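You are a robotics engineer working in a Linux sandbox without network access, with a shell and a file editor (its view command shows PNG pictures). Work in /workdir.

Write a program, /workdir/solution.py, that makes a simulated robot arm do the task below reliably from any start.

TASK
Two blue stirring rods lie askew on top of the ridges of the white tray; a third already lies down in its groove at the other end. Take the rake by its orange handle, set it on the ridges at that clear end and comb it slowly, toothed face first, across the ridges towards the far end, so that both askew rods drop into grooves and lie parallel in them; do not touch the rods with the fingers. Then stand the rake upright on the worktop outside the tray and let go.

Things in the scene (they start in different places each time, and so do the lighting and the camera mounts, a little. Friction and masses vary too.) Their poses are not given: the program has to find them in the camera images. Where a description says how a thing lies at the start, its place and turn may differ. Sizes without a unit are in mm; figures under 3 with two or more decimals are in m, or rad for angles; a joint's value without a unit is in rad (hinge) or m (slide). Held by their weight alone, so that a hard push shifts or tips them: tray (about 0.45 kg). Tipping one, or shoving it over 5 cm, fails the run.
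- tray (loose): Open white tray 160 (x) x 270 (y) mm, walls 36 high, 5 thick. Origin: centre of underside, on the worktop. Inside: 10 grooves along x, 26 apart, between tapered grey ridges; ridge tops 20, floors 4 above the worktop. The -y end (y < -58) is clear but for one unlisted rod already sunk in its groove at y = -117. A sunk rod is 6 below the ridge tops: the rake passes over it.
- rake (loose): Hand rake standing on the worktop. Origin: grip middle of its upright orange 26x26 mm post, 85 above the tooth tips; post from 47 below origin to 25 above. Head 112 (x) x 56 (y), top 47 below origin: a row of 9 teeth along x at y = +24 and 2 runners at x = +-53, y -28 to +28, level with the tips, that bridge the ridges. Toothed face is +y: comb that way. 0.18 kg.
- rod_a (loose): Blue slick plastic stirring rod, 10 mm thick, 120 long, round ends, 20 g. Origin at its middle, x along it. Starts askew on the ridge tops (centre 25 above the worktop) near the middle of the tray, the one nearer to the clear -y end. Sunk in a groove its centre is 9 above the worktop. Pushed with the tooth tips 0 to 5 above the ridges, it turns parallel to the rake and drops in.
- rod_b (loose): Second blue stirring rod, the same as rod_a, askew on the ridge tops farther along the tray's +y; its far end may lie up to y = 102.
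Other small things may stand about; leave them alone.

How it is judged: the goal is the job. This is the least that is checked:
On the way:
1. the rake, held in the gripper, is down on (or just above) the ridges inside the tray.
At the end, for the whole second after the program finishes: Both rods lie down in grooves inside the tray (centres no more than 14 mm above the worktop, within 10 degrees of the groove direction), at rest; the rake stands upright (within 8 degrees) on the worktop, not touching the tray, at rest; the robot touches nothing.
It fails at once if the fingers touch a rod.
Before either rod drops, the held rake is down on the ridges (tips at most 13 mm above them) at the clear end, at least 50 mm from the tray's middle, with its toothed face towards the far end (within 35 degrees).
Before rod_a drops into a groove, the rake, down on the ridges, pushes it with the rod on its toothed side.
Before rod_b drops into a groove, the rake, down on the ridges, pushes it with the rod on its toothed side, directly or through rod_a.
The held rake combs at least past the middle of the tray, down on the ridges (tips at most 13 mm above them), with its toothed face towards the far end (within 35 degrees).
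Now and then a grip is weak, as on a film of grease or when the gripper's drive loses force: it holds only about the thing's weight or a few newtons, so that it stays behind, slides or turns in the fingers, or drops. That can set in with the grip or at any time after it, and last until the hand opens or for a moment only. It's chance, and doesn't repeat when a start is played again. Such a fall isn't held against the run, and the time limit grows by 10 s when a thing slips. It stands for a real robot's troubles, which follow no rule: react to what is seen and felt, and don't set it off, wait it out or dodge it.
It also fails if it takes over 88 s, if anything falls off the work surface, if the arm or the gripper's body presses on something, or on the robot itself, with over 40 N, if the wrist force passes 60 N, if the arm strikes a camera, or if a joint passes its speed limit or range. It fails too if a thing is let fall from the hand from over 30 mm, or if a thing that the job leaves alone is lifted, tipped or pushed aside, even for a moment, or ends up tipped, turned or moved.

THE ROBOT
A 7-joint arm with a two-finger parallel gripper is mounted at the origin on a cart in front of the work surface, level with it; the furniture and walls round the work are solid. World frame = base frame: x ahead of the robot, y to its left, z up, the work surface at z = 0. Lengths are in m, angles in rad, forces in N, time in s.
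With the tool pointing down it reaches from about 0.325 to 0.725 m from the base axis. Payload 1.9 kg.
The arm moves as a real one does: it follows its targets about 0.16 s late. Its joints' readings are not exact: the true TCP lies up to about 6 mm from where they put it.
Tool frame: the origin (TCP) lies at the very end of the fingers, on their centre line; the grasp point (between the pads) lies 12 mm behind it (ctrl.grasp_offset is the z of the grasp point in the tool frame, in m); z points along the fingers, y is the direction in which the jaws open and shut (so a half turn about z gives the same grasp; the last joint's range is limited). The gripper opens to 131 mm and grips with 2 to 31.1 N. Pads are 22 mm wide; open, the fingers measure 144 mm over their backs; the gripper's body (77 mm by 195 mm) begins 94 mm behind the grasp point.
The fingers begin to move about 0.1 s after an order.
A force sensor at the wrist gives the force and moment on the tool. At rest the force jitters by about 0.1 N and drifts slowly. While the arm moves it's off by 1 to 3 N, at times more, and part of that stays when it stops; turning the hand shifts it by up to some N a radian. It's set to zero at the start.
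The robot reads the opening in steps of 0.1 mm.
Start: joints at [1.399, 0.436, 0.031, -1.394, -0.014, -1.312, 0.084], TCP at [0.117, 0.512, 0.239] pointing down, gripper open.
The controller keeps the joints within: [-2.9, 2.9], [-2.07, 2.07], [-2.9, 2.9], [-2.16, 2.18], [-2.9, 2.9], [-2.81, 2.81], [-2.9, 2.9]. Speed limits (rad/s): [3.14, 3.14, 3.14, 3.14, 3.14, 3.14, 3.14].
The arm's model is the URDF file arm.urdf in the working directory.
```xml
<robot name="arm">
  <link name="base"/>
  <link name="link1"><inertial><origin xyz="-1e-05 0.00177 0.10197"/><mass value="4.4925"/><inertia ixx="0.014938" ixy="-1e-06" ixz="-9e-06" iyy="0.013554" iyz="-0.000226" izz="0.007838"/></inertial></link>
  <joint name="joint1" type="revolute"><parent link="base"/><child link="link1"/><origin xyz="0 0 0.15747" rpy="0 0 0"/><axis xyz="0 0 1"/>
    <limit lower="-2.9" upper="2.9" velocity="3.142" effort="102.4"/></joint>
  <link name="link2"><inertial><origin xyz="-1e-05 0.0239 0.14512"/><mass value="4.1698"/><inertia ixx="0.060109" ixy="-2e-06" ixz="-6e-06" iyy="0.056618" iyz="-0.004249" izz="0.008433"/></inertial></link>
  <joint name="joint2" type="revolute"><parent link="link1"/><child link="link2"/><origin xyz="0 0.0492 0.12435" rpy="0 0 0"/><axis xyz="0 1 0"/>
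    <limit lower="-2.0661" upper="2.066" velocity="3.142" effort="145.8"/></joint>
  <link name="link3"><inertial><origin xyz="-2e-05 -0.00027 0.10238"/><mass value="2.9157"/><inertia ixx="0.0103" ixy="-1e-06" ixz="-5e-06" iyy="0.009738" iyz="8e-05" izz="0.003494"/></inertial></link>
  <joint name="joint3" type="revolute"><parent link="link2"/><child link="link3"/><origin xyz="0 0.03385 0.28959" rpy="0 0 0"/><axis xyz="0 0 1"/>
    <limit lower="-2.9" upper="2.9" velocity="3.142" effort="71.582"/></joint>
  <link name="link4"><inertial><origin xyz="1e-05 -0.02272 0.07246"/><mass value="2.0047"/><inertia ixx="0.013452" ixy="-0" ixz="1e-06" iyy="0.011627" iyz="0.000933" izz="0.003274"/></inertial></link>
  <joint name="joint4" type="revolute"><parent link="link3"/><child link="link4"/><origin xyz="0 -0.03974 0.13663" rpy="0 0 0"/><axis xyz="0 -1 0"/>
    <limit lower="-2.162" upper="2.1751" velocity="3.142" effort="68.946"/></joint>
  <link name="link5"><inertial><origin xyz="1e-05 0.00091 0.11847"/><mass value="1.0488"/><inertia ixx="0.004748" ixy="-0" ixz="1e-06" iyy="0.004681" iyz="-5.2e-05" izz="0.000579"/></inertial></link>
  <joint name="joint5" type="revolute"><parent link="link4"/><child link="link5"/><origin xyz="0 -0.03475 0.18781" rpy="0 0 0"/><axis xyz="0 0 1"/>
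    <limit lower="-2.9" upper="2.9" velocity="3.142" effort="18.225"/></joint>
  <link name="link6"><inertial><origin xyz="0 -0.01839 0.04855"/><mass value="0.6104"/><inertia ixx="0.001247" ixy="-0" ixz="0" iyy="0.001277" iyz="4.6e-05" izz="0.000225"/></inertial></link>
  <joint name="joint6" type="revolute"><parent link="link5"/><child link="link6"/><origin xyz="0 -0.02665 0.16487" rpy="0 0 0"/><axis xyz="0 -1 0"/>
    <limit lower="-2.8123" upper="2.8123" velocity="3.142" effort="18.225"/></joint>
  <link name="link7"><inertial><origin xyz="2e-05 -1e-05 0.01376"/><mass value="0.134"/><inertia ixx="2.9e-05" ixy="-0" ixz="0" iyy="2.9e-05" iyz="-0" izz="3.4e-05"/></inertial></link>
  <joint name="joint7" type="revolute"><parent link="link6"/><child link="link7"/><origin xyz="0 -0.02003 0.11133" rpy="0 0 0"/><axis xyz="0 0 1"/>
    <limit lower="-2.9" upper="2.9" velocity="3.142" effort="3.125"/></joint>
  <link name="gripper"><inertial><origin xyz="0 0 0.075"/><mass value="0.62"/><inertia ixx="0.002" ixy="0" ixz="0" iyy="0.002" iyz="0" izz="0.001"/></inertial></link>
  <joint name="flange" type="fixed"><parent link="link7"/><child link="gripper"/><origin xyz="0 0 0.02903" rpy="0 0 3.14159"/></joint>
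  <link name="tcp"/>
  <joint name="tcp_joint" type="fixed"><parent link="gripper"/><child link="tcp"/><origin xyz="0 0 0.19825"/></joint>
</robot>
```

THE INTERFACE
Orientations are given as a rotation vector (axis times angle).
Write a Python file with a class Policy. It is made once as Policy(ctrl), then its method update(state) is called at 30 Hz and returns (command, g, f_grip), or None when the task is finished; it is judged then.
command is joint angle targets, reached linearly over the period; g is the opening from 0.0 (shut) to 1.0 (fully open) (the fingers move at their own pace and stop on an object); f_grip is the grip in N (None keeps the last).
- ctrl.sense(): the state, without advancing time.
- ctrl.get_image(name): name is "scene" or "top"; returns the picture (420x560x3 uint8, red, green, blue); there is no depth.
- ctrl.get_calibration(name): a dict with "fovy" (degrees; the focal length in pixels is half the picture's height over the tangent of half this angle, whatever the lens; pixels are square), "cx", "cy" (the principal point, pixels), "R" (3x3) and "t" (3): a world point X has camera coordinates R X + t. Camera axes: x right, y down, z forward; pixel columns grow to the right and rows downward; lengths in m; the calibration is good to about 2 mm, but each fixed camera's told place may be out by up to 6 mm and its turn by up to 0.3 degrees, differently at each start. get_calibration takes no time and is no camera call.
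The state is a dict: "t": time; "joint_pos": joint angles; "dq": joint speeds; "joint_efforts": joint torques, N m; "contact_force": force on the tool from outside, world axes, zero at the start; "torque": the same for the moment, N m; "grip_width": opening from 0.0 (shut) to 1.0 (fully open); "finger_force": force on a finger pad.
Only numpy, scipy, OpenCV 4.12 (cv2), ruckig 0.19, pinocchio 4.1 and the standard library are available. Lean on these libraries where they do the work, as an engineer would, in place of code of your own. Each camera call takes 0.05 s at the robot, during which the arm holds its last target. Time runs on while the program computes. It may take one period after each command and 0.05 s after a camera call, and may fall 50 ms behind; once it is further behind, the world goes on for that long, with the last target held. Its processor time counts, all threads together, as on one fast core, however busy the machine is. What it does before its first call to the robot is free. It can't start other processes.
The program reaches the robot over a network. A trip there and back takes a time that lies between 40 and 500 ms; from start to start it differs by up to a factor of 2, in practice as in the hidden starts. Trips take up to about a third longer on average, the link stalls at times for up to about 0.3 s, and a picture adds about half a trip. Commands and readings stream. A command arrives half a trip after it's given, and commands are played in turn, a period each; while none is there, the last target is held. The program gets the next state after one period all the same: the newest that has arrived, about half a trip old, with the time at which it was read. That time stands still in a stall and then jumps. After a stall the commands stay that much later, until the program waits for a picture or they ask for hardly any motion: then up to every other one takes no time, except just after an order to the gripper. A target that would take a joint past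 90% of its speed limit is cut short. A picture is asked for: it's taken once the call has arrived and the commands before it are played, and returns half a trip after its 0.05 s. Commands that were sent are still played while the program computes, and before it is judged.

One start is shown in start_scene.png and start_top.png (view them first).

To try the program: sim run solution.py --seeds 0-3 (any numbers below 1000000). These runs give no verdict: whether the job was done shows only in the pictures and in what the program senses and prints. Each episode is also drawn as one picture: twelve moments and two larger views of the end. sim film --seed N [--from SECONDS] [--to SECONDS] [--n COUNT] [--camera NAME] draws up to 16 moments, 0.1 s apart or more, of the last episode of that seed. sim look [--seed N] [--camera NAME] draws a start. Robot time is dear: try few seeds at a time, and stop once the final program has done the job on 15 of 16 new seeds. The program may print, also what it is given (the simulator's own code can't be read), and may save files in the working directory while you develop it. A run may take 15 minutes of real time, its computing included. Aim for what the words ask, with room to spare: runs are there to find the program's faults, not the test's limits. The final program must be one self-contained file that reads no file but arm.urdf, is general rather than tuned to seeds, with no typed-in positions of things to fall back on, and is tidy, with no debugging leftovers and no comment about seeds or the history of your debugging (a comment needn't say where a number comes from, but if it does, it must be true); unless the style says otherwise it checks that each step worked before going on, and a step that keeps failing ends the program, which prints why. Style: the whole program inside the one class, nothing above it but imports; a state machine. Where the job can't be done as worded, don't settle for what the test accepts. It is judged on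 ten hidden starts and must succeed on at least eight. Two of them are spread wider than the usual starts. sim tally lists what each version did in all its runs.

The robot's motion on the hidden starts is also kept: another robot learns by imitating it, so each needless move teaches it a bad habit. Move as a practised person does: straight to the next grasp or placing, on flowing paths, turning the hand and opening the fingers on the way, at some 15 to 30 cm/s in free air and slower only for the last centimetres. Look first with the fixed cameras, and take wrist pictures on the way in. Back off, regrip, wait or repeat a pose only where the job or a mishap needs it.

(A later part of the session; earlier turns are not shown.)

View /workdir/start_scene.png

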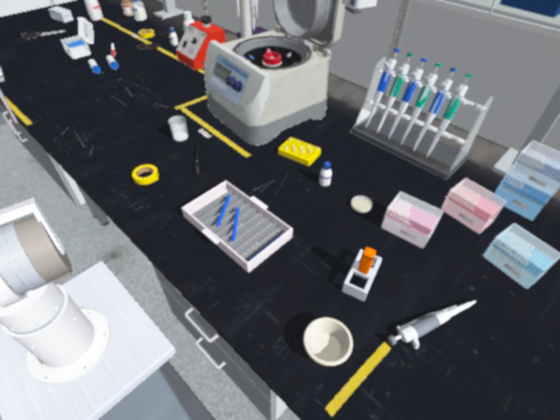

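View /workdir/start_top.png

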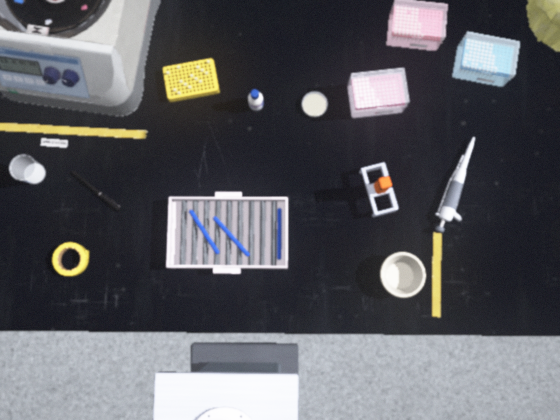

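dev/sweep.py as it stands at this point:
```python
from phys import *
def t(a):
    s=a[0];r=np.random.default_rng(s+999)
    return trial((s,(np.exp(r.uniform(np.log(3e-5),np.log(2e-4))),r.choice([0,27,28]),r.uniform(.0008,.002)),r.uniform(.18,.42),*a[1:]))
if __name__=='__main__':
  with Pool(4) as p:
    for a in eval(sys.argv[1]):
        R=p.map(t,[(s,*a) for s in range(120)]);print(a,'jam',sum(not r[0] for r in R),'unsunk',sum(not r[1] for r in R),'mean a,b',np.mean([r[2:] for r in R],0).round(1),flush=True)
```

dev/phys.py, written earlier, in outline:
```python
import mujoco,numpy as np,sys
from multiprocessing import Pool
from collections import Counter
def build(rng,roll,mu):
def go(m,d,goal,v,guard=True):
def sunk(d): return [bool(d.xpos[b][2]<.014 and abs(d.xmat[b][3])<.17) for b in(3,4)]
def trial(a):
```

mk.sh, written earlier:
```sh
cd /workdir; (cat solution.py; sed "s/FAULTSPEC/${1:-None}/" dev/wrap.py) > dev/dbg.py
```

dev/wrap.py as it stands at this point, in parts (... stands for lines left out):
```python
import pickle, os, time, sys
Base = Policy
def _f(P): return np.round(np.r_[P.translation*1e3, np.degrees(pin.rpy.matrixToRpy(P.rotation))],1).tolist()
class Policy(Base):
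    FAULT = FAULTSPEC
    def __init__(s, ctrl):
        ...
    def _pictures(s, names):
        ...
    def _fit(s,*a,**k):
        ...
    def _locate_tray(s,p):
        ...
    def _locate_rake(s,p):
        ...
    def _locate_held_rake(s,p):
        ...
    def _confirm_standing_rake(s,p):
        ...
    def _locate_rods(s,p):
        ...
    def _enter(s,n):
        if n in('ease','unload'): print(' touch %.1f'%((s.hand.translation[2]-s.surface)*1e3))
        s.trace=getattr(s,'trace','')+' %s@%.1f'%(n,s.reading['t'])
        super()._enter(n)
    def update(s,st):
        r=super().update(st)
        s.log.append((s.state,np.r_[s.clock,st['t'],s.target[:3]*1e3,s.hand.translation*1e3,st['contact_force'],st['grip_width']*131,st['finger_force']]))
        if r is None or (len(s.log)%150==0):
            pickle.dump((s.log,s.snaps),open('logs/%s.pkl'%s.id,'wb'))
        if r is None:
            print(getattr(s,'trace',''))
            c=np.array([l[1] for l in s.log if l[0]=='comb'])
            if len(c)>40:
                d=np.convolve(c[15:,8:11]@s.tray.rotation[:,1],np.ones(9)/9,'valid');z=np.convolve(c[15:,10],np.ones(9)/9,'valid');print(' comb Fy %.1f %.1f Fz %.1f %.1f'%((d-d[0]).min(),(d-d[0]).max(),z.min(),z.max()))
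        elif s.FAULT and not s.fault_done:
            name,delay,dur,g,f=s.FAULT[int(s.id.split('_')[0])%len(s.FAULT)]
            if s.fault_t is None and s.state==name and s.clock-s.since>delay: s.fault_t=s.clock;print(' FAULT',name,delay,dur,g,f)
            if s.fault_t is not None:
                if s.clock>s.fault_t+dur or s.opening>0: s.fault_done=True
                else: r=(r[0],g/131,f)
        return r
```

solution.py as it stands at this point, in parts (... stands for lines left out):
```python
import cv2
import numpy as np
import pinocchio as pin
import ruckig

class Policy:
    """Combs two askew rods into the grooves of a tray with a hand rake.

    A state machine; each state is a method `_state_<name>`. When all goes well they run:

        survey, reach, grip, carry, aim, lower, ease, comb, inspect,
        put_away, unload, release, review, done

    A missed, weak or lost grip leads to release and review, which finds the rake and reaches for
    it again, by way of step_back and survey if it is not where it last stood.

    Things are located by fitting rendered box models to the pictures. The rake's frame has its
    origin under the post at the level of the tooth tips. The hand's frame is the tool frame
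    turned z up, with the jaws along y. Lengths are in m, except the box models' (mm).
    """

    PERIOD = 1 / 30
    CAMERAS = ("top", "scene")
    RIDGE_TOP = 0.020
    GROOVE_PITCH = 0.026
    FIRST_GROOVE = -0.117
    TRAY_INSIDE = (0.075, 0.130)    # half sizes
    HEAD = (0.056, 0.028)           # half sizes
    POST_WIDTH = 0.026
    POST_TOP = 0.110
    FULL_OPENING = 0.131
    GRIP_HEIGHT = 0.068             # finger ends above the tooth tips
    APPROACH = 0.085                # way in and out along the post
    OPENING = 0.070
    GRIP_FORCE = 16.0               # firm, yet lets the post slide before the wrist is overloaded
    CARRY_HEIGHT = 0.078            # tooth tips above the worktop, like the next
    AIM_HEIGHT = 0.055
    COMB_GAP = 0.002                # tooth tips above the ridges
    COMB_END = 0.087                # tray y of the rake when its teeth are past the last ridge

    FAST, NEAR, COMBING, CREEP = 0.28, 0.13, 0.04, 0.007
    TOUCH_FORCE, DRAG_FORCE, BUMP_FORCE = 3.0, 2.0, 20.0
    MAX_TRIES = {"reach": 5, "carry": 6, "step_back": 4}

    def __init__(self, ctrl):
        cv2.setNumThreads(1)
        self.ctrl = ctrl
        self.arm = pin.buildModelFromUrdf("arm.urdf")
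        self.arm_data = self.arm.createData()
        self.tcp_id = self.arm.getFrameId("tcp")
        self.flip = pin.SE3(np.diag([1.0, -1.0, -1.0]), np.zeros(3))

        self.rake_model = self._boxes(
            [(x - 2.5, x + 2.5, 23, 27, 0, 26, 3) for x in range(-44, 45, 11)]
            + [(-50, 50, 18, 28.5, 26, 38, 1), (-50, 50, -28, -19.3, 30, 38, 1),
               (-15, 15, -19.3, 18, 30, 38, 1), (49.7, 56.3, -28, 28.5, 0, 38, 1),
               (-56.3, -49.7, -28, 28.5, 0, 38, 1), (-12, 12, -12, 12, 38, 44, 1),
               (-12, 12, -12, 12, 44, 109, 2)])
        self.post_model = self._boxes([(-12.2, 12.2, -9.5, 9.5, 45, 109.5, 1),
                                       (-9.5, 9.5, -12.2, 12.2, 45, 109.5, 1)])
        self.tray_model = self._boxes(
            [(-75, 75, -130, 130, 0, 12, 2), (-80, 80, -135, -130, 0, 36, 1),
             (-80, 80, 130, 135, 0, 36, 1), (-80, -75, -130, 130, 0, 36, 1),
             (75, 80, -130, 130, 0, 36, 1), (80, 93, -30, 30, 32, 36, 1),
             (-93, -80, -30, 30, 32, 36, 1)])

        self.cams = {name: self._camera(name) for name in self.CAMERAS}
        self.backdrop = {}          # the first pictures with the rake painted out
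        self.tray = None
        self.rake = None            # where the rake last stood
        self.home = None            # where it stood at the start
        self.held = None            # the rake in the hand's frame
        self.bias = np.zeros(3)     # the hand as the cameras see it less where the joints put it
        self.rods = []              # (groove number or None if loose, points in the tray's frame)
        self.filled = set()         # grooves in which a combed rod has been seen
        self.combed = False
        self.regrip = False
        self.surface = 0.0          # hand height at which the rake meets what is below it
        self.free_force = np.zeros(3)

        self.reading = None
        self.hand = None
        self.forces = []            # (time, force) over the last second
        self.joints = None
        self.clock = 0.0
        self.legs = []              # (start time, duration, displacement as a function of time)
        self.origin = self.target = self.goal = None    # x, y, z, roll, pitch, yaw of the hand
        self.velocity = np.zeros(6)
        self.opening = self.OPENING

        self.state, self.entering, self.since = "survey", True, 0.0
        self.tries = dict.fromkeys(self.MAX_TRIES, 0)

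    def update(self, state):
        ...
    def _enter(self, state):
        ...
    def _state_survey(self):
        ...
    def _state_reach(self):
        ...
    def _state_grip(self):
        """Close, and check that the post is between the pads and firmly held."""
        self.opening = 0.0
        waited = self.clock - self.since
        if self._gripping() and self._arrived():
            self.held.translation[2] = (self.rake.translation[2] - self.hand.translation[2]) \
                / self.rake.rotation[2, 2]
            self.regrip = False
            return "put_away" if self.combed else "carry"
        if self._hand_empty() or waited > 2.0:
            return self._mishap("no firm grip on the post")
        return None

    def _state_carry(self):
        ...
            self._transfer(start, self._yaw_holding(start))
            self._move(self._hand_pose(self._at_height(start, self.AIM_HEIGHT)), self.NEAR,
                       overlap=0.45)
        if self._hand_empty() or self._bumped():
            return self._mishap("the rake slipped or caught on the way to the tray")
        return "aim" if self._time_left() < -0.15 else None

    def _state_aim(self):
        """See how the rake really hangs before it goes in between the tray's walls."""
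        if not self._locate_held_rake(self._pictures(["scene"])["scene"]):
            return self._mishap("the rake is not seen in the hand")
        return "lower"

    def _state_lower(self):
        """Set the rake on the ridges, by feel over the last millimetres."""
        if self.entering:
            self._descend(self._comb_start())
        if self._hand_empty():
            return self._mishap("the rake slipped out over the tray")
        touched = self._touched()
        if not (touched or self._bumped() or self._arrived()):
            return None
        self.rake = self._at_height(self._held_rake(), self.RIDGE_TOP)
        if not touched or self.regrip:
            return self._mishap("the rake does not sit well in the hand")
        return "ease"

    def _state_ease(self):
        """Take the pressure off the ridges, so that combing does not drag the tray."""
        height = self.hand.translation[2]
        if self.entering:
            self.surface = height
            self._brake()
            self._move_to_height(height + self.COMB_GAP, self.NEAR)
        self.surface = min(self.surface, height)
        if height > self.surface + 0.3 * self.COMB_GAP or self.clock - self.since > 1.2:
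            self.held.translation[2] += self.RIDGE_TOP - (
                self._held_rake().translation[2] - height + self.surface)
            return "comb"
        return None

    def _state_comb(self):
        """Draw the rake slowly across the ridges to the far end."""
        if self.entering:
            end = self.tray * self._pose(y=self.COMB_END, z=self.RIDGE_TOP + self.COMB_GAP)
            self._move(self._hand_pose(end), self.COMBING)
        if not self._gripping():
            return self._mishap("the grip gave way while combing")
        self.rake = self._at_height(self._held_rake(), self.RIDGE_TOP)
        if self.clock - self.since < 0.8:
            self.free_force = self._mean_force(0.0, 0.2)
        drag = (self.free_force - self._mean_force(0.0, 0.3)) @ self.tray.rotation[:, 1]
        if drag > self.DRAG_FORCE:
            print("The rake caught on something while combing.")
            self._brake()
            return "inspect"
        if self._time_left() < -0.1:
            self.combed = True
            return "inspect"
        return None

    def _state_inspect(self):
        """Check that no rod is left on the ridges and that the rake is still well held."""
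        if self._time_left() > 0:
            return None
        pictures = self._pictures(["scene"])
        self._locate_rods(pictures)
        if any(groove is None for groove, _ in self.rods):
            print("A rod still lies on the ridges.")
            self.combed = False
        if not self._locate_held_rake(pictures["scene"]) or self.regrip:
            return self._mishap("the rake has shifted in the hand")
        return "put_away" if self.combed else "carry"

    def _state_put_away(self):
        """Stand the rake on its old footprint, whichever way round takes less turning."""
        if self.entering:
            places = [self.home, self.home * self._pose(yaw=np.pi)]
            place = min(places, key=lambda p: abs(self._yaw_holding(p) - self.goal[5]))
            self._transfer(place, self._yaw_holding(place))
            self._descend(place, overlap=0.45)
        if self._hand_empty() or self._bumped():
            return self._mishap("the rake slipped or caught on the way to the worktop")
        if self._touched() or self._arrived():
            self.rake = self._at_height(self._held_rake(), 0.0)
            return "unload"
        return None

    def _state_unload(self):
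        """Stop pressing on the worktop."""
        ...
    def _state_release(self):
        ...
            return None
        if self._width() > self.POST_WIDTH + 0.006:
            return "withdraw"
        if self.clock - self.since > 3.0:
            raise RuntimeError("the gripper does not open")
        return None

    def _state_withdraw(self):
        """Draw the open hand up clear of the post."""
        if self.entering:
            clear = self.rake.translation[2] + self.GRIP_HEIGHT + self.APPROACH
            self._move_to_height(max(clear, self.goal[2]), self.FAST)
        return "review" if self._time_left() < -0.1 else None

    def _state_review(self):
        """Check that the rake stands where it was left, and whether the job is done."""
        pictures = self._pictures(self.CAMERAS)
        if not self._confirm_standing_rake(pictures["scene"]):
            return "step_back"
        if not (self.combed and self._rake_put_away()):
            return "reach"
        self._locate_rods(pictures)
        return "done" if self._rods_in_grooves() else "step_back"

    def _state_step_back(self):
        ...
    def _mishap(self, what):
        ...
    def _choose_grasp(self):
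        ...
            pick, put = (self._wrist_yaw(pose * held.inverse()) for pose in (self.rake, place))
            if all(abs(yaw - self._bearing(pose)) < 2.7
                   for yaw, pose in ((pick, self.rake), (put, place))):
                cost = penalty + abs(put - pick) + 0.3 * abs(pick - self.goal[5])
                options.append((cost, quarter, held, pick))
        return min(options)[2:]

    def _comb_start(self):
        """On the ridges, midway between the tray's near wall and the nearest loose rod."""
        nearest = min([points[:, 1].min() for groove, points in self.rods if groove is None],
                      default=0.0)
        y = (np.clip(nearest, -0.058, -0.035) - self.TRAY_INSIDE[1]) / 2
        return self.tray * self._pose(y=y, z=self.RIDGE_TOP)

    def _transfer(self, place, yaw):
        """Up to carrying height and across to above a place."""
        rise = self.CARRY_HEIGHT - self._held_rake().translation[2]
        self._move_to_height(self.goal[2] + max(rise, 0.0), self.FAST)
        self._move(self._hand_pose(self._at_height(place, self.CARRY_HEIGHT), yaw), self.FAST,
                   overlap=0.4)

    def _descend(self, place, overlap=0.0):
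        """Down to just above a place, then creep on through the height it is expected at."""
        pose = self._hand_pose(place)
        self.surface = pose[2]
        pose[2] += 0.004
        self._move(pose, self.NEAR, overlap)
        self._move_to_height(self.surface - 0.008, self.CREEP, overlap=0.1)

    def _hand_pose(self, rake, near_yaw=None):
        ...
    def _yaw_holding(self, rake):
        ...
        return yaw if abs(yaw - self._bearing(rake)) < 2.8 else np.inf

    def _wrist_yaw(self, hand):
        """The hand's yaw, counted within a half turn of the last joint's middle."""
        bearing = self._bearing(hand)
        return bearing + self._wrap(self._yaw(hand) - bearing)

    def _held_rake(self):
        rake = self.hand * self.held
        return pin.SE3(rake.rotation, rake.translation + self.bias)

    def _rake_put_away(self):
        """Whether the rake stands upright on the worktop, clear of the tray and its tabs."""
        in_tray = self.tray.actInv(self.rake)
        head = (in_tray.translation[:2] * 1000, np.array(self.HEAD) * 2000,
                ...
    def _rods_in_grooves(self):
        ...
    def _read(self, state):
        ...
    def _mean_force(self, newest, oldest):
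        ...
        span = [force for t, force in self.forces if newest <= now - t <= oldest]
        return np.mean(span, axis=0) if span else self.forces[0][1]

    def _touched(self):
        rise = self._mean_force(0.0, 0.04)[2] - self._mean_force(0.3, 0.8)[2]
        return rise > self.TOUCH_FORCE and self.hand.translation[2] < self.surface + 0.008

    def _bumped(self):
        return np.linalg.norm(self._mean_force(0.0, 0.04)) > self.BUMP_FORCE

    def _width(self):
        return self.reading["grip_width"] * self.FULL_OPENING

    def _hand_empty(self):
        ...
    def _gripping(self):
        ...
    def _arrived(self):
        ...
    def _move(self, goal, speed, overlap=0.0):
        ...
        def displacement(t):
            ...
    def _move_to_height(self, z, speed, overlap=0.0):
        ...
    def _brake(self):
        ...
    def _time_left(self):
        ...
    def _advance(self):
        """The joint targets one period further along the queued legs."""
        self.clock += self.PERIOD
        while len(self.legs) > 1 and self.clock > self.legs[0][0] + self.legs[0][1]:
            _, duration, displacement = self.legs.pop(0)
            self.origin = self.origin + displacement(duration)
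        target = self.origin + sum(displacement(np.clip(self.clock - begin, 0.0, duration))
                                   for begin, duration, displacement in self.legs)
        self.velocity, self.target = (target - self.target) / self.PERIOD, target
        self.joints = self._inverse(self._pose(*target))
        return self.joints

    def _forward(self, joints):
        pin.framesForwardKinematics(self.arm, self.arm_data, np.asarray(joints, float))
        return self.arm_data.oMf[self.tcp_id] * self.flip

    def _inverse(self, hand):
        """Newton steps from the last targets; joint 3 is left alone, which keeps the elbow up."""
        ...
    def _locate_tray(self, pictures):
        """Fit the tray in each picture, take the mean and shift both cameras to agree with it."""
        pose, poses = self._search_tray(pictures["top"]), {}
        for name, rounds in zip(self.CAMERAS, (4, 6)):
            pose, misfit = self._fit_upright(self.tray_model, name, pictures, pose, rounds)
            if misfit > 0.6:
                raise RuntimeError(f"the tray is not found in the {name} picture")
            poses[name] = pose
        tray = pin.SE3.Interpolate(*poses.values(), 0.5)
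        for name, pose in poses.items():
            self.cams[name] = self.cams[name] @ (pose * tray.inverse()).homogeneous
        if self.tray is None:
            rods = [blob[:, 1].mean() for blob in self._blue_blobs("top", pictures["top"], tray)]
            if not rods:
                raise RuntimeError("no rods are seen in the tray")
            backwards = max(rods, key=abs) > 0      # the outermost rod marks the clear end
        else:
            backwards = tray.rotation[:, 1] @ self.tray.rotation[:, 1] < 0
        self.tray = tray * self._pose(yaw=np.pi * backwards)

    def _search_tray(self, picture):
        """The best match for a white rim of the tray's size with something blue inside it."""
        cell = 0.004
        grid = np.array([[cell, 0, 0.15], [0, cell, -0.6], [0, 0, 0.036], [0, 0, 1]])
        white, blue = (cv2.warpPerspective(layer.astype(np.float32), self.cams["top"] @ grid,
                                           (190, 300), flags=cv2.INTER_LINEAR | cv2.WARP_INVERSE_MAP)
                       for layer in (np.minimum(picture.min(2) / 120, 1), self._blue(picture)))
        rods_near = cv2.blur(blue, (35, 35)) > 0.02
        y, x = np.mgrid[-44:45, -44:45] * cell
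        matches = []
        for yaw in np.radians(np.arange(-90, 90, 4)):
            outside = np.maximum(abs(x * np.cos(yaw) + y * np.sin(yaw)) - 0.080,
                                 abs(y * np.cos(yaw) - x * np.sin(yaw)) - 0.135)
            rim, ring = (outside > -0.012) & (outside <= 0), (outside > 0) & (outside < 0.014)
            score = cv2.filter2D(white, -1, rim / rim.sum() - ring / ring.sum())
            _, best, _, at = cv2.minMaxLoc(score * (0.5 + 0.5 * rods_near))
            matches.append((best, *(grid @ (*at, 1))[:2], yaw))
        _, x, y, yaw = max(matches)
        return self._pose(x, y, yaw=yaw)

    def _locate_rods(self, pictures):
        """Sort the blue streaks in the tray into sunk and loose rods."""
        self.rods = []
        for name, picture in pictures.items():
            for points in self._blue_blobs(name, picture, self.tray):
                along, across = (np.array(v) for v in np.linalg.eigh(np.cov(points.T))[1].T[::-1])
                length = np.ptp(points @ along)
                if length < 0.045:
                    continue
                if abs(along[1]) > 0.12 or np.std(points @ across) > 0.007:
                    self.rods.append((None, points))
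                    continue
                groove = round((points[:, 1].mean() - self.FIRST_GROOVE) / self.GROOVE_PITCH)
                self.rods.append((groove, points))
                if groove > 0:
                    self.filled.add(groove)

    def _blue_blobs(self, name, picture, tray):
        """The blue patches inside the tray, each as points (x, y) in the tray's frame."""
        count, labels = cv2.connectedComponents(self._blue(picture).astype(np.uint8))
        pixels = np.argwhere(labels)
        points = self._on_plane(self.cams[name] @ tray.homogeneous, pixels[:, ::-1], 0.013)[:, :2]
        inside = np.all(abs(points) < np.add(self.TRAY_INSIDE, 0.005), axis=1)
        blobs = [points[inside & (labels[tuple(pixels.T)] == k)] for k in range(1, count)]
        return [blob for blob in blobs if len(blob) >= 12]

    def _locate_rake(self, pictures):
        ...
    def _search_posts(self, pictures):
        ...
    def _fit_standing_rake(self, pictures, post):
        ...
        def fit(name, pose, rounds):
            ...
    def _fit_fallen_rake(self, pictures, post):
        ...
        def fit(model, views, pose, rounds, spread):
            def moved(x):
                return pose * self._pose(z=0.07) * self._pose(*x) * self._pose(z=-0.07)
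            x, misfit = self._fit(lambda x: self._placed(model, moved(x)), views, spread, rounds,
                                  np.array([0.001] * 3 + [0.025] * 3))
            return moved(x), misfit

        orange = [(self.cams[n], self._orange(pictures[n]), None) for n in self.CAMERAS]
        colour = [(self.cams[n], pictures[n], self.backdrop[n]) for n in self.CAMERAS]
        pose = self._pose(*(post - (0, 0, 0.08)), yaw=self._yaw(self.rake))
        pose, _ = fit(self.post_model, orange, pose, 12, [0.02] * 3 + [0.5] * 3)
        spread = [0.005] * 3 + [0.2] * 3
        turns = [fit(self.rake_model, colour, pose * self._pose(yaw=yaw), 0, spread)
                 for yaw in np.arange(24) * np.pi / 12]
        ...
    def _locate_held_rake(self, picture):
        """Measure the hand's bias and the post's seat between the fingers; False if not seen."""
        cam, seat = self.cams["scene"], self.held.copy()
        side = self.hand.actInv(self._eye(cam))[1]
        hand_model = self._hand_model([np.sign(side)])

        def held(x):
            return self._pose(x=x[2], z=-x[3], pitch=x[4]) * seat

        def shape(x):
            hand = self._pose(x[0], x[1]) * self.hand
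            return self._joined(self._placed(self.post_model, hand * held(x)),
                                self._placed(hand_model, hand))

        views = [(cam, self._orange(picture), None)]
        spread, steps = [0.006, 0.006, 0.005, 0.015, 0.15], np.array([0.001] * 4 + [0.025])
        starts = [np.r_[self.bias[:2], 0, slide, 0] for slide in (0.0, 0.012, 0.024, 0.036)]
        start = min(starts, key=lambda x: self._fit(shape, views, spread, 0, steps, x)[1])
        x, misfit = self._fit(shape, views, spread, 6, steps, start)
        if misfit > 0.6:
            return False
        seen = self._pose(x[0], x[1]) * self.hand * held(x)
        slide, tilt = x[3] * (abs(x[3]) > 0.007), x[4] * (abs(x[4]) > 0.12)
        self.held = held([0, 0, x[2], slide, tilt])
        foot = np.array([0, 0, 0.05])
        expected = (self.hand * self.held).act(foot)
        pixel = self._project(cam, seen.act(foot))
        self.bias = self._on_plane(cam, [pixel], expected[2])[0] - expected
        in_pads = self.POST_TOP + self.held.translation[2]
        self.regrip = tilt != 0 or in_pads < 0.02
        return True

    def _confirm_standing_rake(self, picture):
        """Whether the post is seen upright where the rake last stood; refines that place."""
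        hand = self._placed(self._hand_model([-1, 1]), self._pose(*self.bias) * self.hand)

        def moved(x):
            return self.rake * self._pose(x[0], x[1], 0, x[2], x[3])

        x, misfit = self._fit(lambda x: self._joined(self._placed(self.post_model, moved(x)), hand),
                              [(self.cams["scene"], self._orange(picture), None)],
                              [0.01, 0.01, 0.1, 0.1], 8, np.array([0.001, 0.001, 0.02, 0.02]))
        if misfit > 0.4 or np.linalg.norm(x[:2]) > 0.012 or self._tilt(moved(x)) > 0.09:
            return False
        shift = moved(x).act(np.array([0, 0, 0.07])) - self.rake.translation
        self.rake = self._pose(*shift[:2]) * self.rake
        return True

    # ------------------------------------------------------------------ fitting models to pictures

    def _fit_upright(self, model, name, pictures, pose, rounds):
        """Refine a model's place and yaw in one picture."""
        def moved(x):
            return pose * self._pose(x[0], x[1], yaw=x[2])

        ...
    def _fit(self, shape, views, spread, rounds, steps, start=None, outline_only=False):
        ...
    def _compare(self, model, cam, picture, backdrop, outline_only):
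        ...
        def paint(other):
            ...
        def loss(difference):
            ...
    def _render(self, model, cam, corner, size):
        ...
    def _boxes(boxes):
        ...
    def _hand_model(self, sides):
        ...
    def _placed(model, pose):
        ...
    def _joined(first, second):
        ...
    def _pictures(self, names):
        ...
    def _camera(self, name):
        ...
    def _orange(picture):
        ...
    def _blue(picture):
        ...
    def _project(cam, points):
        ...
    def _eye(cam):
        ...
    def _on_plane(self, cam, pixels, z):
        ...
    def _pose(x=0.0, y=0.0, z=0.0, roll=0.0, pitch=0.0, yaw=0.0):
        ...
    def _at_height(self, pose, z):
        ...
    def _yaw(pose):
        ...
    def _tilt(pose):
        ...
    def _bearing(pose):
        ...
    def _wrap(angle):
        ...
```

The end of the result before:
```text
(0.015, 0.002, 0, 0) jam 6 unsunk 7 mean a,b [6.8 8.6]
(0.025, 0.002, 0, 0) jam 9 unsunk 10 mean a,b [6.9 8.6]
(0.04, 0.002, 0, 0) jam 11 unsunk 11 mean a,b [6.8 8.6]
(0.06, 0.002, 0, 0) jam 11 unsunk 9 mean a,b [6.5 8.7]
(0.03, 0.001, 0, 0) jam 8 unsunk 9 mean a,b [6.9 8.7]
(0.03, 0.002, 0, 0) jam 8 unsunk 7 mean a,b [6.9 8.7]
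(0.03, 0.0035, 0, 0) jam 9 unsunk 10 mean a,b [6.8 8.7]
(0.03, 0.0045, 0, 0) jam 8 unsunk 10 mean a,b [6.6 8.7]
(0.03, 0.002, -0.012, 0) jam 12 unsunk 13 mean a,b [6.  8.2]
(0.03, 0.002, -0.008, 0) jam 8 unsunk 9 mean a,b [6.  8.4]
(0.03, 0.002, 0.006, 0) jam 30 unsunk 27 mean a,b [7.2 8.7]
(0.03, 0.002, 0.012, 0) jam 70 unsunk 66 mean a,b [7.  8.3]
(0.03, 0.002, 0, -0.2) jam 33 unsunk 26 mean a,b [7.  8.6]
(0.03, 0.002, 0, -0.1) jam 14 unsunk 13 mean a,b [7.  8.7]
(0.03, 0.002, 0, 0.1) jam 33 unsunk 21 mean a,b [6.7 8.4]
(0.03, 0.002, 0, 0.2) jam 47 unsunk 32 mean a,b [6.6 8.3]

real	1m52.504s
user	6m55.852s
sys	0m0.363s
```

```bash
cd /workdir; time python3 dev/sweep.py "[(.025,.002,x,w) for x in(-.004,-.007,-.01) for w in(-.12,-.06,0,.04)]"
cat > dev/rec.py <<'E'
from phys import *
def st(d):
    o=[]
    for b in(3,4):
        ax=d.xmat[b].reshape(3,3)[:,0]*.055;c=d.xpos[b]-[0,d.qpos[0],0];o.append([np.round(1e3*(c+s*ax)).astype(int).tolist() for s in(-1,1)])
    return o
def t(a):
    s,v,x0=a;r=np.random.default_rng(s+999);rng=np.random.default_rng(s)
    mu=r.uniform(.2,.5)
    m,d=build(rng,(np.exp(r.uniform(np.log(3e-5),np.log(2e-4))),r.choice([0,27,28]),r.uniform(.0008,.002)),mu)
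    e=rng.normal(0,.0025);z=.022+rng.uniform(-.0007,.0007);log=[]
    for k in range(4):
        x=x0[min(k,len(x0)-1)]+e;y=d.qpos[0]
        d.ctrl[:]=d.qpos[1:5]=[x,y-.085,z,0];d.qvel[1:5]=0;mujoco.mj_step(m,d,50)
        free=go(m,d,[x,y+.087,z,0],v);j=(round(1e3*(d.qpos[2]-d.qpos[0]+.028)),st(d))
        if not free: go(m,d,d.ctrl+[0,-.006,0,0],.04,False)
        go(m,d,d.ctrl+[0,0,.06,0],.15,False);mujoco.mj_step(m,d,300)
        if not free or not all(sunk(d)):log.append((round(mu,2),free,j,st(d)))
        if all(sunk(d)):break
    return all(sunk(d)),k,round(d.qpos[0]*1e3),log
if __name__=='__main__':
  with Pool(4) as p:
    R=p.map(t,[(s,.025,[-.006]) for s in range(120)])
    for r in R:
        if r[3]:print(r[:3],*r[3][:2],sep='\n   ')
E
python3 dev/rec.py
```

```text
(0.025, 0.002, -0.004, -0.12) jam 8 unsunk 8 mean a,b [6.7 8.7]
(0.025, 0.002, -0.004, -0.06) jam 10 unsunk 9 mean a,b [6.5 8.6]
(0.025, 0.002, -0.004, 0) jam 19 unsunk 20 mean a,b [6.4 8.4]
(0.025, 0.002, -0.004, 0.04) jam 15 unsunk 17 mean a,b [6.3 8.4]
(0.025, 0.002, -0.007, -0.12) jam 6 unsunk 9 mean a,b [6.4 8.6]
(0.025, 0.002, -0.007, -0.06) jam 10 unsunk 9 mean a,b [6.3 8.5]
(0.025, 0.002, -0.007, 0) jam 10 unsunk 9 mean a,b [6.1 8.5]
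(0.025, 0.002, -0.007, 0.04) jam 16 unsunk 9 mean a,b [6.  8.3]
(0.025, 0.002, -0.01, -0.12) jam 9 unsunk 6 mean a,b [6.1 8.5]
(0.025, 0.002, -0.01, -0.06) jam 7 unsunk 5 mean a,b [6.  8.4]
(0.025, 0.002, -0.01, 0) jam 15 unsunk 12 mean a,b [6.  8.2]
(0.025, 0.002, -0.01, 0.04) jam 16 unsunk 11 mean a,b [5.9 8.1]
(True, 3, 52)
   (0.43, False, (69, [[[-68, 77, 39], [37, 68, 9]], [[-70, 69, 25], [25, 125, 25]]]), [[[-69, 71, 36], [37, 61, 9]], [[-70, 69, 25], [25, 125, 25]]])
   (0.43, False, (69, [[[-69, 77, 38], [37, 68, 9]], [[-70, 71, 25], [26, 125, 25]]]), [[[-70, 70, 36], [36, 61, 9]], [[-70, 71, 25], [26, 125, 25]]])
(True, 1, 18)
   (0.38, False, (67, [[[-69, 73, 30], [39, 69, 9]], [[-70, 82, 25], [32, 124, 25]]]), [[[-69, 61, 9], [41, 61, 9]], [[-70, 81, 25], [32, 122, 25]]])
(True, 0, 17)
   (0.35, False, (70, [[[-70, 76, 25], [40, 73, 23]], [[-70, 86, 25], [34, 121, 25]]]), [[[-70, 63, 9], [40, 61, 9]], [[-69, 87, 9], [41, 90, 9]]])
(True, 1, 18)
   (0.43, False, (70, [[[-52, 77, 35], [54, 68, 9]], [[-70, 72, 25], [32, 113, 25]]]), [[[-56, 64, 9], [54, 61, 9]], [[-70, 72, 25], [32, 113, 25]]])
(True, 1, 18)
   (0.48, False, (68, [[[-69, 75, 38], [37, 69, 9]], [[-70, 71, 25], [26, 125, 25]]]), [[[-70, 67, 34], [37, 61, 9]], [[-70, 71, 25], [26, 125, 25]]])
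(True, 1, 18)
   (0.32, False, (70, [[[-68, 78, 38], [38, 68, 9]], [[-70, 71, 25], [26, 125, 25]]]), [[[-69, 69, 9], [41, 69, 9]], [[-70, 71, 25], [26, 124, 25]]])
(True, 1, 18)
   (0.44, False, (15, [[[-55, 17, 9], [54, 20, 21]], [[-55, 29, 25], [38, 87, 25]]]), [[[-54, 13, 9], [56, 12, 9]], [[-56, 29, 25], [38, 88, 25]]])
(True, 1, 0)
   (0.27, True, (114, [[[-70, 60, 15], [40, 61, 10]], [[-69, 70, 14], [41, 70, 15]]]), [[[-70, 60, 15], [40, 61, 9]], [[-69, 70, 14], [41, 70, 15]]])
(True, 1, 17)
   (0.5, False, (67, [[[-70, 72, 23], [40, 72, 23]], [[-70, 82, 25], [34, 119, 25]]]), [[[-70, 66, 9], [40, 66, 9]], [[-70, 82, 25], [34, 119, 25]]])
(True, 0, 17)
   (0.48, False, (95, [[[-68, 9, 9], [42, 9, 9]], [[-70, 100, 24], [40, 100, 24]]]), [[[-68, 9, 9], [42, 9, 9]], [[-70, 88, 9], [40, 88, 9]]])
(True, 0, 17)
   (0.4, False, (94, [[[-62, 61, 9], [48, 67, 9]], [[-70, 99, 24], [40, 98, 22]]]), [[[-62, 63, 9], [48, 69, 9]], [[-69, 89, 9], [41, 87, 9]]])
(True, 1, 18)
   (0.26, False, (69, [[[-68, 77, 39], [37, 69, 9]], [[-70, 69, 25], [25, 125, 25]]]), [[[-69, 69, 9], [41, 69, 9]], [[-70, 69, 25], [25, 125, 25]]])
(True, 1, 18)
   (0.47, False, (68, [[[-67, 75, 36], [39, 69, 9]], [[-70, 72, 25], [27, 125, 25]]]), [[[-68, 69, 9], [42, 68, 9]], [[-69, 71, 25], [27, 124, 25]]])
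(True, 1, 18)
   (0.36, False, (70, [[[-69, 77, 35], [38, 68, 9]], [[-70, 78, 25], [30, 125, 25]]]), [[[-69, 66, 9], [40, 61, 9]], [[-70, 78, 25], [30, 124, 25]]])

real	1m24.060s
user	5m13.201s
sys	0m0.265s
```

```bash
cd /workdir; cat > dev/rec2.py <<'E'
from phys import *
import copy
PL={'same':[(0,0,0)]*3,'x+':[(.008,0,0)]*3,'x-':[(-.006,0,0)]*3,'up':[(0,.003,0)]*3,'yaw-':[(0,0,-.15)]*3,'yaw+':[(0,0,.15)]*3,'mixup':[(0,0,0),(0,.007,0),(0,.003,0)],'mixyaw':[(0,0,0),(0,0,-.2),(0,0,.2)]}
def t(s):
    r=np.random.default_rng(s+999);rng=np.random.default_rng(s);mu=r.uniform(.25,.5)
    m,d0=build(rng,(np.exp(r.uniform(np.log(3e-5),np.log(2e-4))),r.choice([0,27,28]),r.uniform(.0008,.002)),mu)
    x=-.006+rng.normal(0,.0025);z=.022+rng.uniform(-.0007,.0007)
    d0.ctrl[:]=d0.qpos[1:5]=[x,-.085,z,0];mujoco.mj_step(m,d0,50)
    if go(m,d0,[x,.087,z,0],.027):return None
    out=[]
    for pl in PL.values():
        d=copy.copy(d0);k=0
        for dx,dz,w in pl:
            k+=1;go(m,d,[x+dx,d.ctrl[1]-.018,z+dz,w],.06,False);mujoco.mj_step(m,d,300)
            if go(m,d,[x+dx,d.qpos[0]+.087-abs(w)*.05,z+dz,w],.02):break
        go(m,d,d.ctrl+[0,0,.06,0],.15,False);mujoco.mj_step(m,d,300)
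        out.append((all(sunk(d)),k,d.qpos[0]*1e3))
    return out
if __name__=='__main__':
  with Pool(4) as p:
    R=np.array([r for r in p.map(t,range(500),5) if r]);print(len(R))
    for i,n in enumerate(PL):print(n,'sunk',R[:,i,0].sum(),'ok',(R[:,i,0]*(R[:,i,2]<48)).sum(),np.bincount(R[:,i,1].astype(int)))
E
time python3 dev/rec2.py
```

```text
49
same sunk 49.0 ok 49.0 [ 0 48  1]
x+ sunk 49.0 ok 49.0 [ 0 48  1]
x- sunk 49.0 ok 49.0 [ 0 44  5]
up sunk 49.0 ok 49.0 [ 0 49]
yaw- sunk 44.0 ok 44.0 [ 0 33 10  6]
yaw+ sunk 49.0 ok 49.0 [ 0 47  2]
mixup sunk 49.0 ok 49.0 [ 0 48  1]
mixyaw sunk 49.0 ok 49.0 [ 0 48  1]

real	0m32.423s
user	2m7.623s
sys	0m0.135s
```

```bash
cd /workdir; python3 - <<'E'
s=open('solution.py').read()
def rep(a,b):
    global s
    assert s.count(a)==1,(s.count(a),a)
    s=s.replace(a,b)
def between(a,b,new):
    global s
    i=s.index(a);j=s.index(b,i);s=s[:i]+new+s[j:]
rep('''put_away, unload, release, review, done

    A missed, weak or lost grip leads to release and review, which finds the rake and reaches for
    it again, by way of step_back and survey if it is not where it last stood.
''','''put_away, release, withdraw, review, done

    A jammed rod makes the rake back off, inspect and comb on. A missed, weak or lost grip leads to
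    release and review, which finds the rake and reaches for it again, by way of step_back and
    survey if it is not where it last stood.
''')
between("    FAST, NEAR, COMBING","    def __init__",'''    COMB_SHIFT = 0.006              # sideways, towards the ends of the rods that are met first
    BACK_OFF = 0.018

    FAST, NEAR, COMBING, CREEP = 0.28, 0.13, 0.028, 0.006
    TOUCH_FORCE, BUMP_FORCE = 3.0, 20.0
    DRAG_LIMITS = ((9, 0.9), (24, 0.6))     # readings averaged, and the rise in N that is a jam
    MAX_TRIES = {"reach": 5, "carry": 6, "comb": 8, "step_back": 4}

''')
rep("past the last ridge\n\n","past the last ridge\n")
rep('''        self.tray = None
''','''        self.tray = None
        self.tray_known = False
''')
rep('''        self.free_force = np.zeros(3)
''','''        self.lane = 0.0             # tray x along which the rake combs
        self.drag = {}              # the force against the stroke, by time of reading
        self.jams = 0               # since the last grip
''')
rep('''            self.regrip = False
            return "put_away"''','''            self.regrip, self.jams = False, 0
            return "put_away"''')
rep("waited > 2.0","waited > 1.6")
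between("    def _state_aim","    def _state_lower",'''    def _state_aim(self):
        """See how the rake really hangs before it goes in between the tray's walls."""
        picture = self._pictures(["scene"])["scene"]
        self._track_tray(picture)
        self._locate_held_rake(picture)
        return "lower"

''')
rep('''            self.surface = height
            self._brake()
''','''            self.surface, self.drag = height, {}
            self.lane = self.tray.actInv(self._comb_start()).translation[0]
            self._brake()
''')
between("    def _state_comb","    def _state_put_away",'''    def _state_comb(self):
        """Draw the rake slowly across the ridges to the far end, a little higher after a jam."""
        if self.entering:
            height = self.RIDGE_TOP + self.COMB_GAP * (2 if self.jams else 1)
            end = self._hand_pose(self.tray * self._pose(self.lane, self.COMB_END, height))
            self._move_to_height(end[2], self.NEAR)
            self._move(end, self.COMBING, overlap=1.0)
        if not self._gripping():
            self._brake()
            self.rake = self._at_height(self._held_rake(self._pose(*self.goal)), self.RIDGE_TOP)
            return self._mishap("the grip gave way while combing")
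        if self.clock - self.since > 0.6 and self._dragging():
            return "back_off"
        return "inspect" if self._time_left() < -0.1 else None

    def _state_back_off(self):
        """Stop pushing a pinched rod, so that it can fall into its groove."""
        if self.entering:
            print("Recovering: the rake has caught on something.")
            self.jams += 1
            self._brake()
            self._move(self.goal - np.r_[self.BACK_OFF * self.tray.rotation[:, 1], 0, 0, 0],
                       self.NEAR)
        return "inspect" if self._time_left() < -0.2 else None

    def _state_inspect(self):
        """Check that the rake is well held, has reached the end and has left no rod behind."""
        pictures = self._pictures(["scene"])
        self.rake = self._at_height(self._held_rake(), self.RIDGE_TOP)
        self._track_tray(pictures["scene"])
        self._locate_rods(pictures)
        self._locate_held_rake(pictures["scene"])
        at_end = self.tray.actInv(self.rake).translation[1] > self.COMB_END - 0.008
        rod_left = any(groove is None for groove, _ in self.rods)
        self.combed = at_end and not (rod_left and self.tries["carry"] < 3)
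        if not self.tray_known:
            return self._mishap("the tray is not where it was")
        if self.regrip or (self.jams > 1 and not at_end):
            return self._mishap("the rake does not sit well in the hand")
        if self.combed:
            return "put_away"
        return "carry" if at_end else "comb"

''')
between('''            return "unload"''',"    def _state_withdraw",'''            self._brake()
            self._move_to_height(self.hand.translation[2], self.NEAR)
            return "release"
        return None

    def _state_release(self):
        """Open the hand as soon as the arm has stopped, and check that it opens."""
        if self._time_left() > 0:
            return None
        self.opening = self.OPENING
        if self._width() > self.POST_WIDTH + 0.006:
            return "withdraw"
        if self.clock - self.since > 3.0:
            raise RuntimeError("the gripper does not open")
        return None

''')
rep('''        if not self._confirm_standing_rake(pictures["scene"]):''','''        if not (self.tray_known and self._confirm_standing_rake(pictures["scene"])):''')
between("    def _comb_start","    def _transfer",'''    def _comb_start(self):
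        """On the ridges, midway between the tray's near wall and the nearest loose rod's end."""
        ends = [points[points[:, 1].argmin()] for groove, points in self.rods if groove is None]
        x, y = min(ends, key=lambda end: end[1], default=(0.0, 0.0))
        return self.tray * self._pose(self.COMB_SHIFT * np.sign(x),
                                      (np.clip(y, -0.058, -0.035) - self.TRAY_INSIDE[1]) / 2,
                                      self.RIDGE_TOP)

''')
rep("pose[2] += 0.004","pose[2] += 0.003")
rep('''    def _held_rake(self):
        rake = self.hand * self.held
''','''    def _held_rake(self, hand=None):
        rake = (self.hand if hand is None else hand) * self.held
''')
rep('''    def _bumped(self):''','''    def _dragging(self):
        """Whether the force against the stroke has risen above its level so far."""
        self.drag[self.reading["t"]] = -self.reading["contact_force"] @ self.tray.rotation[:, 1]
        drag = list(self.drag.values())
        if any(len(drag) >= count + 12 and np.mean(drag[-count:]) - np.mean(drag[:-count]) > limit
               for count, limit in self.DRAG_LIMITS):
            self.drag = dict(list(self.drag.items())[:-24])
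            return True
        return False

    def _bumped(self):''')
between('''        """The joint targets one period''',"    def _forward",'''        """The joint targets one period further along the legs, or less if a joint would race."""
        while len(self.legs) > 1 and self.clock > self.legs[0][0] + self.legs[0][1]:
            _, duration, displacement = self.legs.pop(0)
            self.origin = self.origin + displacement(duration)
        for clock in self.clock + self.PERIOD * 0.85 ** np.arange(20):
            target = self.origin + sum(displacement(np.clip(clock - begin, 0.0, duration))
                                       for begin, duration, displacement in self.legs)
            joints = self._inverse(self._pose(*target))
            if np.all(abs(joints - self.joints) < 0.6 * self.arm.velocityLimit * self.PERIOD):
                break
        self.velocity = (target - self.target) / self.PERIOD
        self.clock, self.target, self.joints = clock, target, joints
        return joints

''')
rep('''        self.tray = tray * self._pose(yaw=np.pi * backwards)
''','''        self.tray, self.tray_known = tray * self._pose(yaw=np.pi * backwards), True

    def _track_tray(self, picture):
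        """Follow the tray in the scene picture, in case the rake has dragged it along."""
        def fit(pose, rounds):
            return self._fit_upright(self.tray_model, "scene", {"scene": picture}, pose, rounds)

        shifts = [fit(self.tray * self._pose(y=y), 0) for y in np.arange(8) * 0.006]
        pose, misfit = min(shifts, key=lambda shift: shift[1])
        if misfit < shifts[0][1]:
            self.tray, misfit = fit(pose, 5)
        self.tray_known = misfit < 0.6
''')
rep('''with something blue inside it."""''','''around blue rods, or where it was."""''')
rep('''        rods_near = cv2.blur(blue, (35, 35)) > 0.02
''','''        likely = cv2.blur(blue, (35, 35)) > 0.02
        if self.tray is not None:
            at = (self.tray.translation[:2] - grid[:2, 2]) / cell
            likely = cv2.circle(np.zeros_like(white), at.astype(int).tolist(), 15, 1, -1)
''')
rep("0.5 * rods_near","0.5 * likely")
between("                along, across = (np","    def _blue_blobs",'''                across, along = np.linalg.eigh(np.cov(points.T))[1].T
                width = np.std(points @ across) * np.sqrt(12)
                if np.ptp(points @ along) < 0.045:
                    continue
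                if abs(along[1]) > 0.12 or width > 0.026:
                    self.rods.append((None, points))
                    continue
                groove = round((points[:, 1].mean() - self.FIRST_GROOVE) / self.GROOVE_PITCH)
                self.rods.append((groove, points))
                if groove > 0:
                    self.filled.add(groove)
                if groove == 9 and width > 0.018:       # the end groove has room for two
                    self.filled.add(groove + 1)

''')
rep('''seat between the fingers; False if not seen."""''','''seat in the fingers, and whether to regrip."""''')
between('''        views = [(cam, self._orange(picture), None)]''','''        seen = self._pose(x[0]''','''        orange, fits = self._orange(picture), []
        spread, steps = [0.006, 0.006, 0.005, 0.015, 0.15], np.array([0.001] * 4 + [0.025])
        for slide, tilt in ((0, 0), (0.012, 0), (0.024, 0), (0.036, 0), (0.01, 0.25), (0.01, -0.25)):
            start = np.array([0, 0, 0, slide, tilt], float)
            start[:2] = self._post_offset(shape(start), orange)
            fits.append(self._fit(shape, [(cam, orange, None)], spread, 6, steps, start))
            if fits[-1][1] < 0.15:
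                break
        x, misfit = min(fits, key=lambda fit: fit[1])
        if misfit > 0.35 or np.linalg.norm(x[:2]) > 0.025:
            self.regrip = True
            return
''')
rep('''in_pads < 0.02
        return True
''','''in_pads < 0.02
''')
between('''        def moved(x):
            return self.rake * self._pose(x[0], x[1], 0''','''        shift = moved''','''        def moved(x):
            return self._pose(x[0], x[1]) * self.rake * self._pose(roll=x[2], pitch=x[3])

        def shape(x):
            return self._joined(self._placed(self.post_model, moved(x)), hand)

        orange = self._orange(picture)
        start = np.r_[self._post_offset(shape(np.zeros(4)), orange), 0, 0]
        x, misfit = self._fit(shape, [(self.cams["scene"], orange, None)], [0.01, 0.01, 0.1, 0.1],
                              6, np.array([0.001, 0.001, 0.02, 0.02]), start)
        if misfit > 0.35 or np.linalg.norm(x[:2]) > 0.014 or self._tilt(moved(x)) > 0.1:
            return False
''')
rep('''    # ------------------------------------------------------------------ fitting''','''    def _post_offset(self, model, orange):
        """The level shift that lays a model of the post on its likeness in the scene picture."""
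        cam, size, reach = self.cams["scene"], 49, 8
        middle = model["quads"][model["shade"] > 0].mean((0, 1))
        pixel = self._project(cam, middle).round()
        post = 1 - self._render(model, cam, pixel - size // 2, (size, size))[..., 0]
        around = cv2.getRectSubPix(orange, (size + 2 * reach,) * 2, pixel.tolist())
        at = cv2.minMaxLoc(cv2.matchTemplate(around, post, cv2.TM_CCORR))[3]
        before, after = self._on_plane(cam, [pixel, pixel + at - reach], middle[2])
        return (after - before)[:2]

    # ------------------------------------------------------------------ fitting''')
open('solution.py','w').write(s)
w=open('dev/wrap.py').read()
w=w.replace("in('ease','unload')","=='ease' or (n=='release' and s.state=='put_away')").replace("st['finger_force']]))","st['finger_force'],st['torque']]))")
w=w.replace("    def _locate_rods","    def _track_tray(s,p):\n        T=s.tray;super()._track_tray(p)\n        if T is not s.tray or not s.tray_known: print(' tray moved',_f(T.actInv(s.tray)),round(s.last[1],2))\n    def _locate_rods")
open('dev/wrap.py','w').write(w)
E
cat > dev/replay.py <<'E'
import sys,glob,pickle,time;sys.path.insert(0,'dev')
from dbg import *
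class C:
    def get_calibration(s,n):return s.cal[n]
for f in sorted(glob.glob('logs/[0-9]*.pkl')):
    log,sn=pickle.load(open(f,'rb'));c=C();c.cal=sn[0]['cal'];P=Policy(c);print(f)
    for s in sn:
        S=lambda k:None if s[k] is None else pin.SE3(s[k])
        P.cams=dict(s['cams']);P.tray,P.rake,P.home,P.held=map(S,('tray','rake','home','held'));P.bias=s['bias'];P._read(s['reading']);p=s['pics'];t=time.process_time()
        if s['state']=='survey':P._locate_tray(p);P._locate_rake(p)
        if s['state'] in('aim','inspect'):
            P._track_tray(p['scene']);print(' traymisfit %.2f'%P._fit_upright(P.tray_model,'scene',p,P.tray,0)[1],end='');P._locate_held_rake(p['scene']);print('   %.2fs'%(time.process_time()-t),P.regrip,end='')
        if s['state']=='review':P._confirm_standing_rake(p['scene'])
    c=np.array([r for s,r in log if s=='comb'])[-115:,8:11]@P.tray.rotation[:,1]
    print('drag',[round(max(np.mean(c[:i-n])-np.mean(c[i-n:i]) for i in range(n+12,len(c))),2) for n in(9,24)])
E
sh dev/mk.sh; OMP_NUM_THREADS=1 python3 dev/replay.py | cut -c1-170
```

```text
logs/467_22.pkl
 tray [467.1, 22.8, 0.0, 0.0, 0.0, -4.2] 0.09
 id 467_22
 rake [436.1, -304.6, 0.0, 0.0, -0.0, 131.7] 0.24
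 traymisfit 0.45 held [ 2.5  5.5 -7.6  0.6  0.6] 0.1 bias [2.2 5.3] in tray [2.2, -70.7, 56.3, -0.0, -0.1, -0.0] mode 1
   0.07s False stand True [ 3.2  2.1  0.8 -0.2] 0.17
 traymisfit 0.36 held [ 2.   4.  -1.6 -0.3  0.1] 0.12 bias [2.2 4.2] in tray [0.2, -81.2, 55.1, 0.0, -0.0, -0.0] mode 0
   0.07s False traymisfit 0.20 held [ 1.1  4.9 -1.   0.5  0. ] 0.11 bias [0.8 4.4] in tray [-2.4, 86.8, 22.0, -0.0, 0.0, 0.0] mode 0
   0.07s False stand False [0. 0. 0. 0.] 1.0
 tray [467.0, 23.3, 0.0, 0.0, 0.0, -4.0] 0.09
 rake [454.8, 7.1, 19.0, -0.5, -0.3, -6.9] 0.38
drag [np.float64(0.52), np.float64(0.38)]
logs/494_84.pkl
 tray [494.5, 84.3, 0.0, 0.0, -0.0, 0.3] 0.11
 id 494_84
 rake [665.4, -131.9, 0.0, 0.0, -0.0, 33.1] 0.14
 traymisfit 0.39 held [ 2.   5.8 -2.2  1.6  1.9] 0.11 bias [0.3 4.5] in tray [-1.0, -79.1, 56.8, 0.0, -0.2, -0.1] mode 0
   0.05s False stand False [ 0.4 22.1  4.5 -3.3] 0.14
 tray [494.4, 84.3, 0.0, 0.0, -0.0, 0.3] 0.13
 rake [491.6, 73.2, 18.7, 0.0, -0.2, 0.5] 0.38
 traymisfit 0.39 held [0.1 4.2 1.2 0.8 0.9] 0.09 bias [-0.7  3.6] in tray [0.4, -82.8, 55.4, 0.0, -0.0, 0.0] mode 0
   0.05s False traymisfit 0.26 held [-2.   3.  -0.2  0.6  2.2] 0.07 bias [-3.   2.3] in tray [-2.7, 85.2, 22.0, -0.0, 0.0, 0.0] mode 0
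   0.05s False stand True [-1.2  0.2  0.3  2.8] 0.1
drag [np.float64(0.37), np.float64(0.17)]
logs/495_36.pkl
 tray [495.6, 36.5, 0.0, 0.0, 0.0, -14.4] 0.07
 id 495_36
 rake [634.7, -91.9, 0.0, 0.0, -0.0, 45.0] 0.13
 traymisfit 0.33 held [-1.4  7.2 -1.6  1.7  1.4] 0.09 bias [-2.8  6.1] in tray [-4.7, -79.3, 57.1, 0.0, -0.2, -0.0] mode 0
   0.06s False traymisfit 0.17 held [-5.2  5.5 -1.   0.4  1.3] 0.1 bias [-5.8  5.2] in tray [-3.5, 83.2, 22.0, -0.0, 0.0, -0.0] mode 0
   0.06s False stand True [ 1.8  4.7  1.6 -2.1] 0.12
drag [np.float64(0.33), np.float64(0.17)]
logs/540_36.pkl
 tray [540.5, 36.9, 0.0, 0.0, 0.0, -13.1] 0.07
 id 540_36
 rake [509.3, -200.4, 0.0, 0.0, 0.0, -2.7] 0.16
 traymisfit 0.22 held [-0.2  0.6 -0.2 -1.1 -0.6] 0.72 bias [0. 0.] in tray [0.4, -84.9, 55.7, 0.0, -0.0, -0.1] mode 0
   0.19s True stand True [ 2.1  2.5 -1.1 -0.9] 0.12
 traymisfit 0.28 held [ 3.2  4.6 -4.2  2.2  1.2] 0.11 bias [1.3 3.1] in tray [-3.3, -81.8, 55.7, 0.0, -0.0, -0.1] mode 0
   0.07s False traymisfit 0.23 held [ 0.6  1.8 -1.5  0.9  1.2] 0.1 bias [-0.4  1.2] in tray [-2.5, 84.5, 21.9, -0.0, 0.0, 0.0] mode 0
   0.07s False stand True [ 7.2  1.8  1.  -2.7] 0.11
drag [np.float64(0.23), np.float64(0.13)]
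logs/554_15.pkl
 tray [554.5, 15.4, 0.0, 0.0, 0.0, -14.1] 0.13
 id 554_15
 rake [640.8, -247.6, 0.0, 0.0, 0.0, -10.8] 0.14
 traymisfit 0.29 held [ 2.6  6.8 -1.1  1.2 -0.9] 0.11 bias [2.  5.9] in tray [0.1, -76.9, 55.8, 0.0, -0.1, -0.1] mode 0
   0.06s False traymisfit 0.24 held [ 0.6  7.4 -0.7  1.5 -1.4] 0.1 bias [-0.1  5.9] in tray [-2.8, 84.0, 22.0, -0.0, 0.0, -0.0] mode 0
   0.06s False stand True [ 7.6  1.5  1.2 -3.7] 0.09
drag [np.float64(0.43), np.float64(0.17)]
logs/607_53.pkl
 tray [607.8, 53.9, 0.0, 0.0, -0.0, 3.0] 0.1
 id 607_53
 rake [411.6, -196.1, 0.0, 0.0, -0.0, 144.1] 0.21
 traymisfit 0.34 held [-2.4  2.1 -2.7  1.1 -0.9] 0.09 bias [-3.2  1. ] in tray [-3.9, -79.3, 54.4, 0.0, 0.1, 0.0] mode 1
   0.06s False traymisfit 0.23 held [-2.4  1.4  0.2  1.9 -0.1] 0.08 bias [-3.9 -0.5] in tray [-0.7, 83.4, 22.0, -0.0, 0.0, 0.0] mode 1
   0.06s False stand True [ 4.6  1.6  0.2 -0.2] 0.05
drag [np.float64(0.36), np.float64(0.27)]
logs/648_96.pkl
 tray [648.2, 96.4, 0.0, 0.0, -0.0, 15.4] 0.15
 id 648_96
 rake [395.8, -228.6, 0.0, 0.0, -0.0, 85.1] 0.21
 traymisfit 0.23 held [ 0.2  8.8 -5.3  5.7  2.2] 0.1 bias [-5.6  3.9] in tray [-10.5, -79.7, 54.2, 0.0, 0.1, -0.0] mode 0
   0.05s False traymisfit 0.28 held [-2.3  7.  -4.5  1.6  2.6] 0.07 bias [-4.2  5.4] in tray [-1.3, 86.5, 22.0, 0.0, -0.0, -0.0] mode 0
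   0.05s False stand True [ 3.4  1.4  1.4 -0.4] 0.12
drag [np.float64(0.34), np.float64(0.24)]
logs/653_37.pkl
 tray [653.6, 37.6, 0.0, 0.0, -0.0, 0.4] 0.16
 id 653_37
 rake [625.2, -201.8, 0.0, 0.0, -0.0, 160.7] 0.23
 traymisfit 0.41 held [ -2.2   2.2  -3.2 -17.7   5. ] 0.49 bias [0. 0.] in tray [0.6, -89.6, 56.4, -0.0, -0.1, -0.0] mode 1
   0.17s True stand False [ 0.  0.  0. -0.] 1.0
 tray [654.2, 37.5, 0.0, 0.0, -0.0, 0.2] 0.3
 rake [631.4, -136.3, 18.7, -0.2, -19.8, 105.9] 0.24
 traymisfit 0.35 held [ 2.   4.8  2.2  1.8 -0.8] 0.13 bias [0.6 3.5] in tray [7.9, -88.7, 56.5, 0.0, -0.1, -0.0] mode 0
   0.06s False tray moved [-0.6, 47.9, 0.0, 0.0, 0.0, -0.5] 0.33
 traymisfit 0.33 held [-1.7  3.1  0.2  0.1 -0.8] 0.11 bias [-1.5  3.1] in tray [-1.3, 39.4, 21.9, 0.1, 0.0, 0.5] mode 0
   0.14s False stand True [ 3.3  2.3  0.9 -0.9] 0.09
drag [np.float64(1.77), np.float64(1.64)]
```

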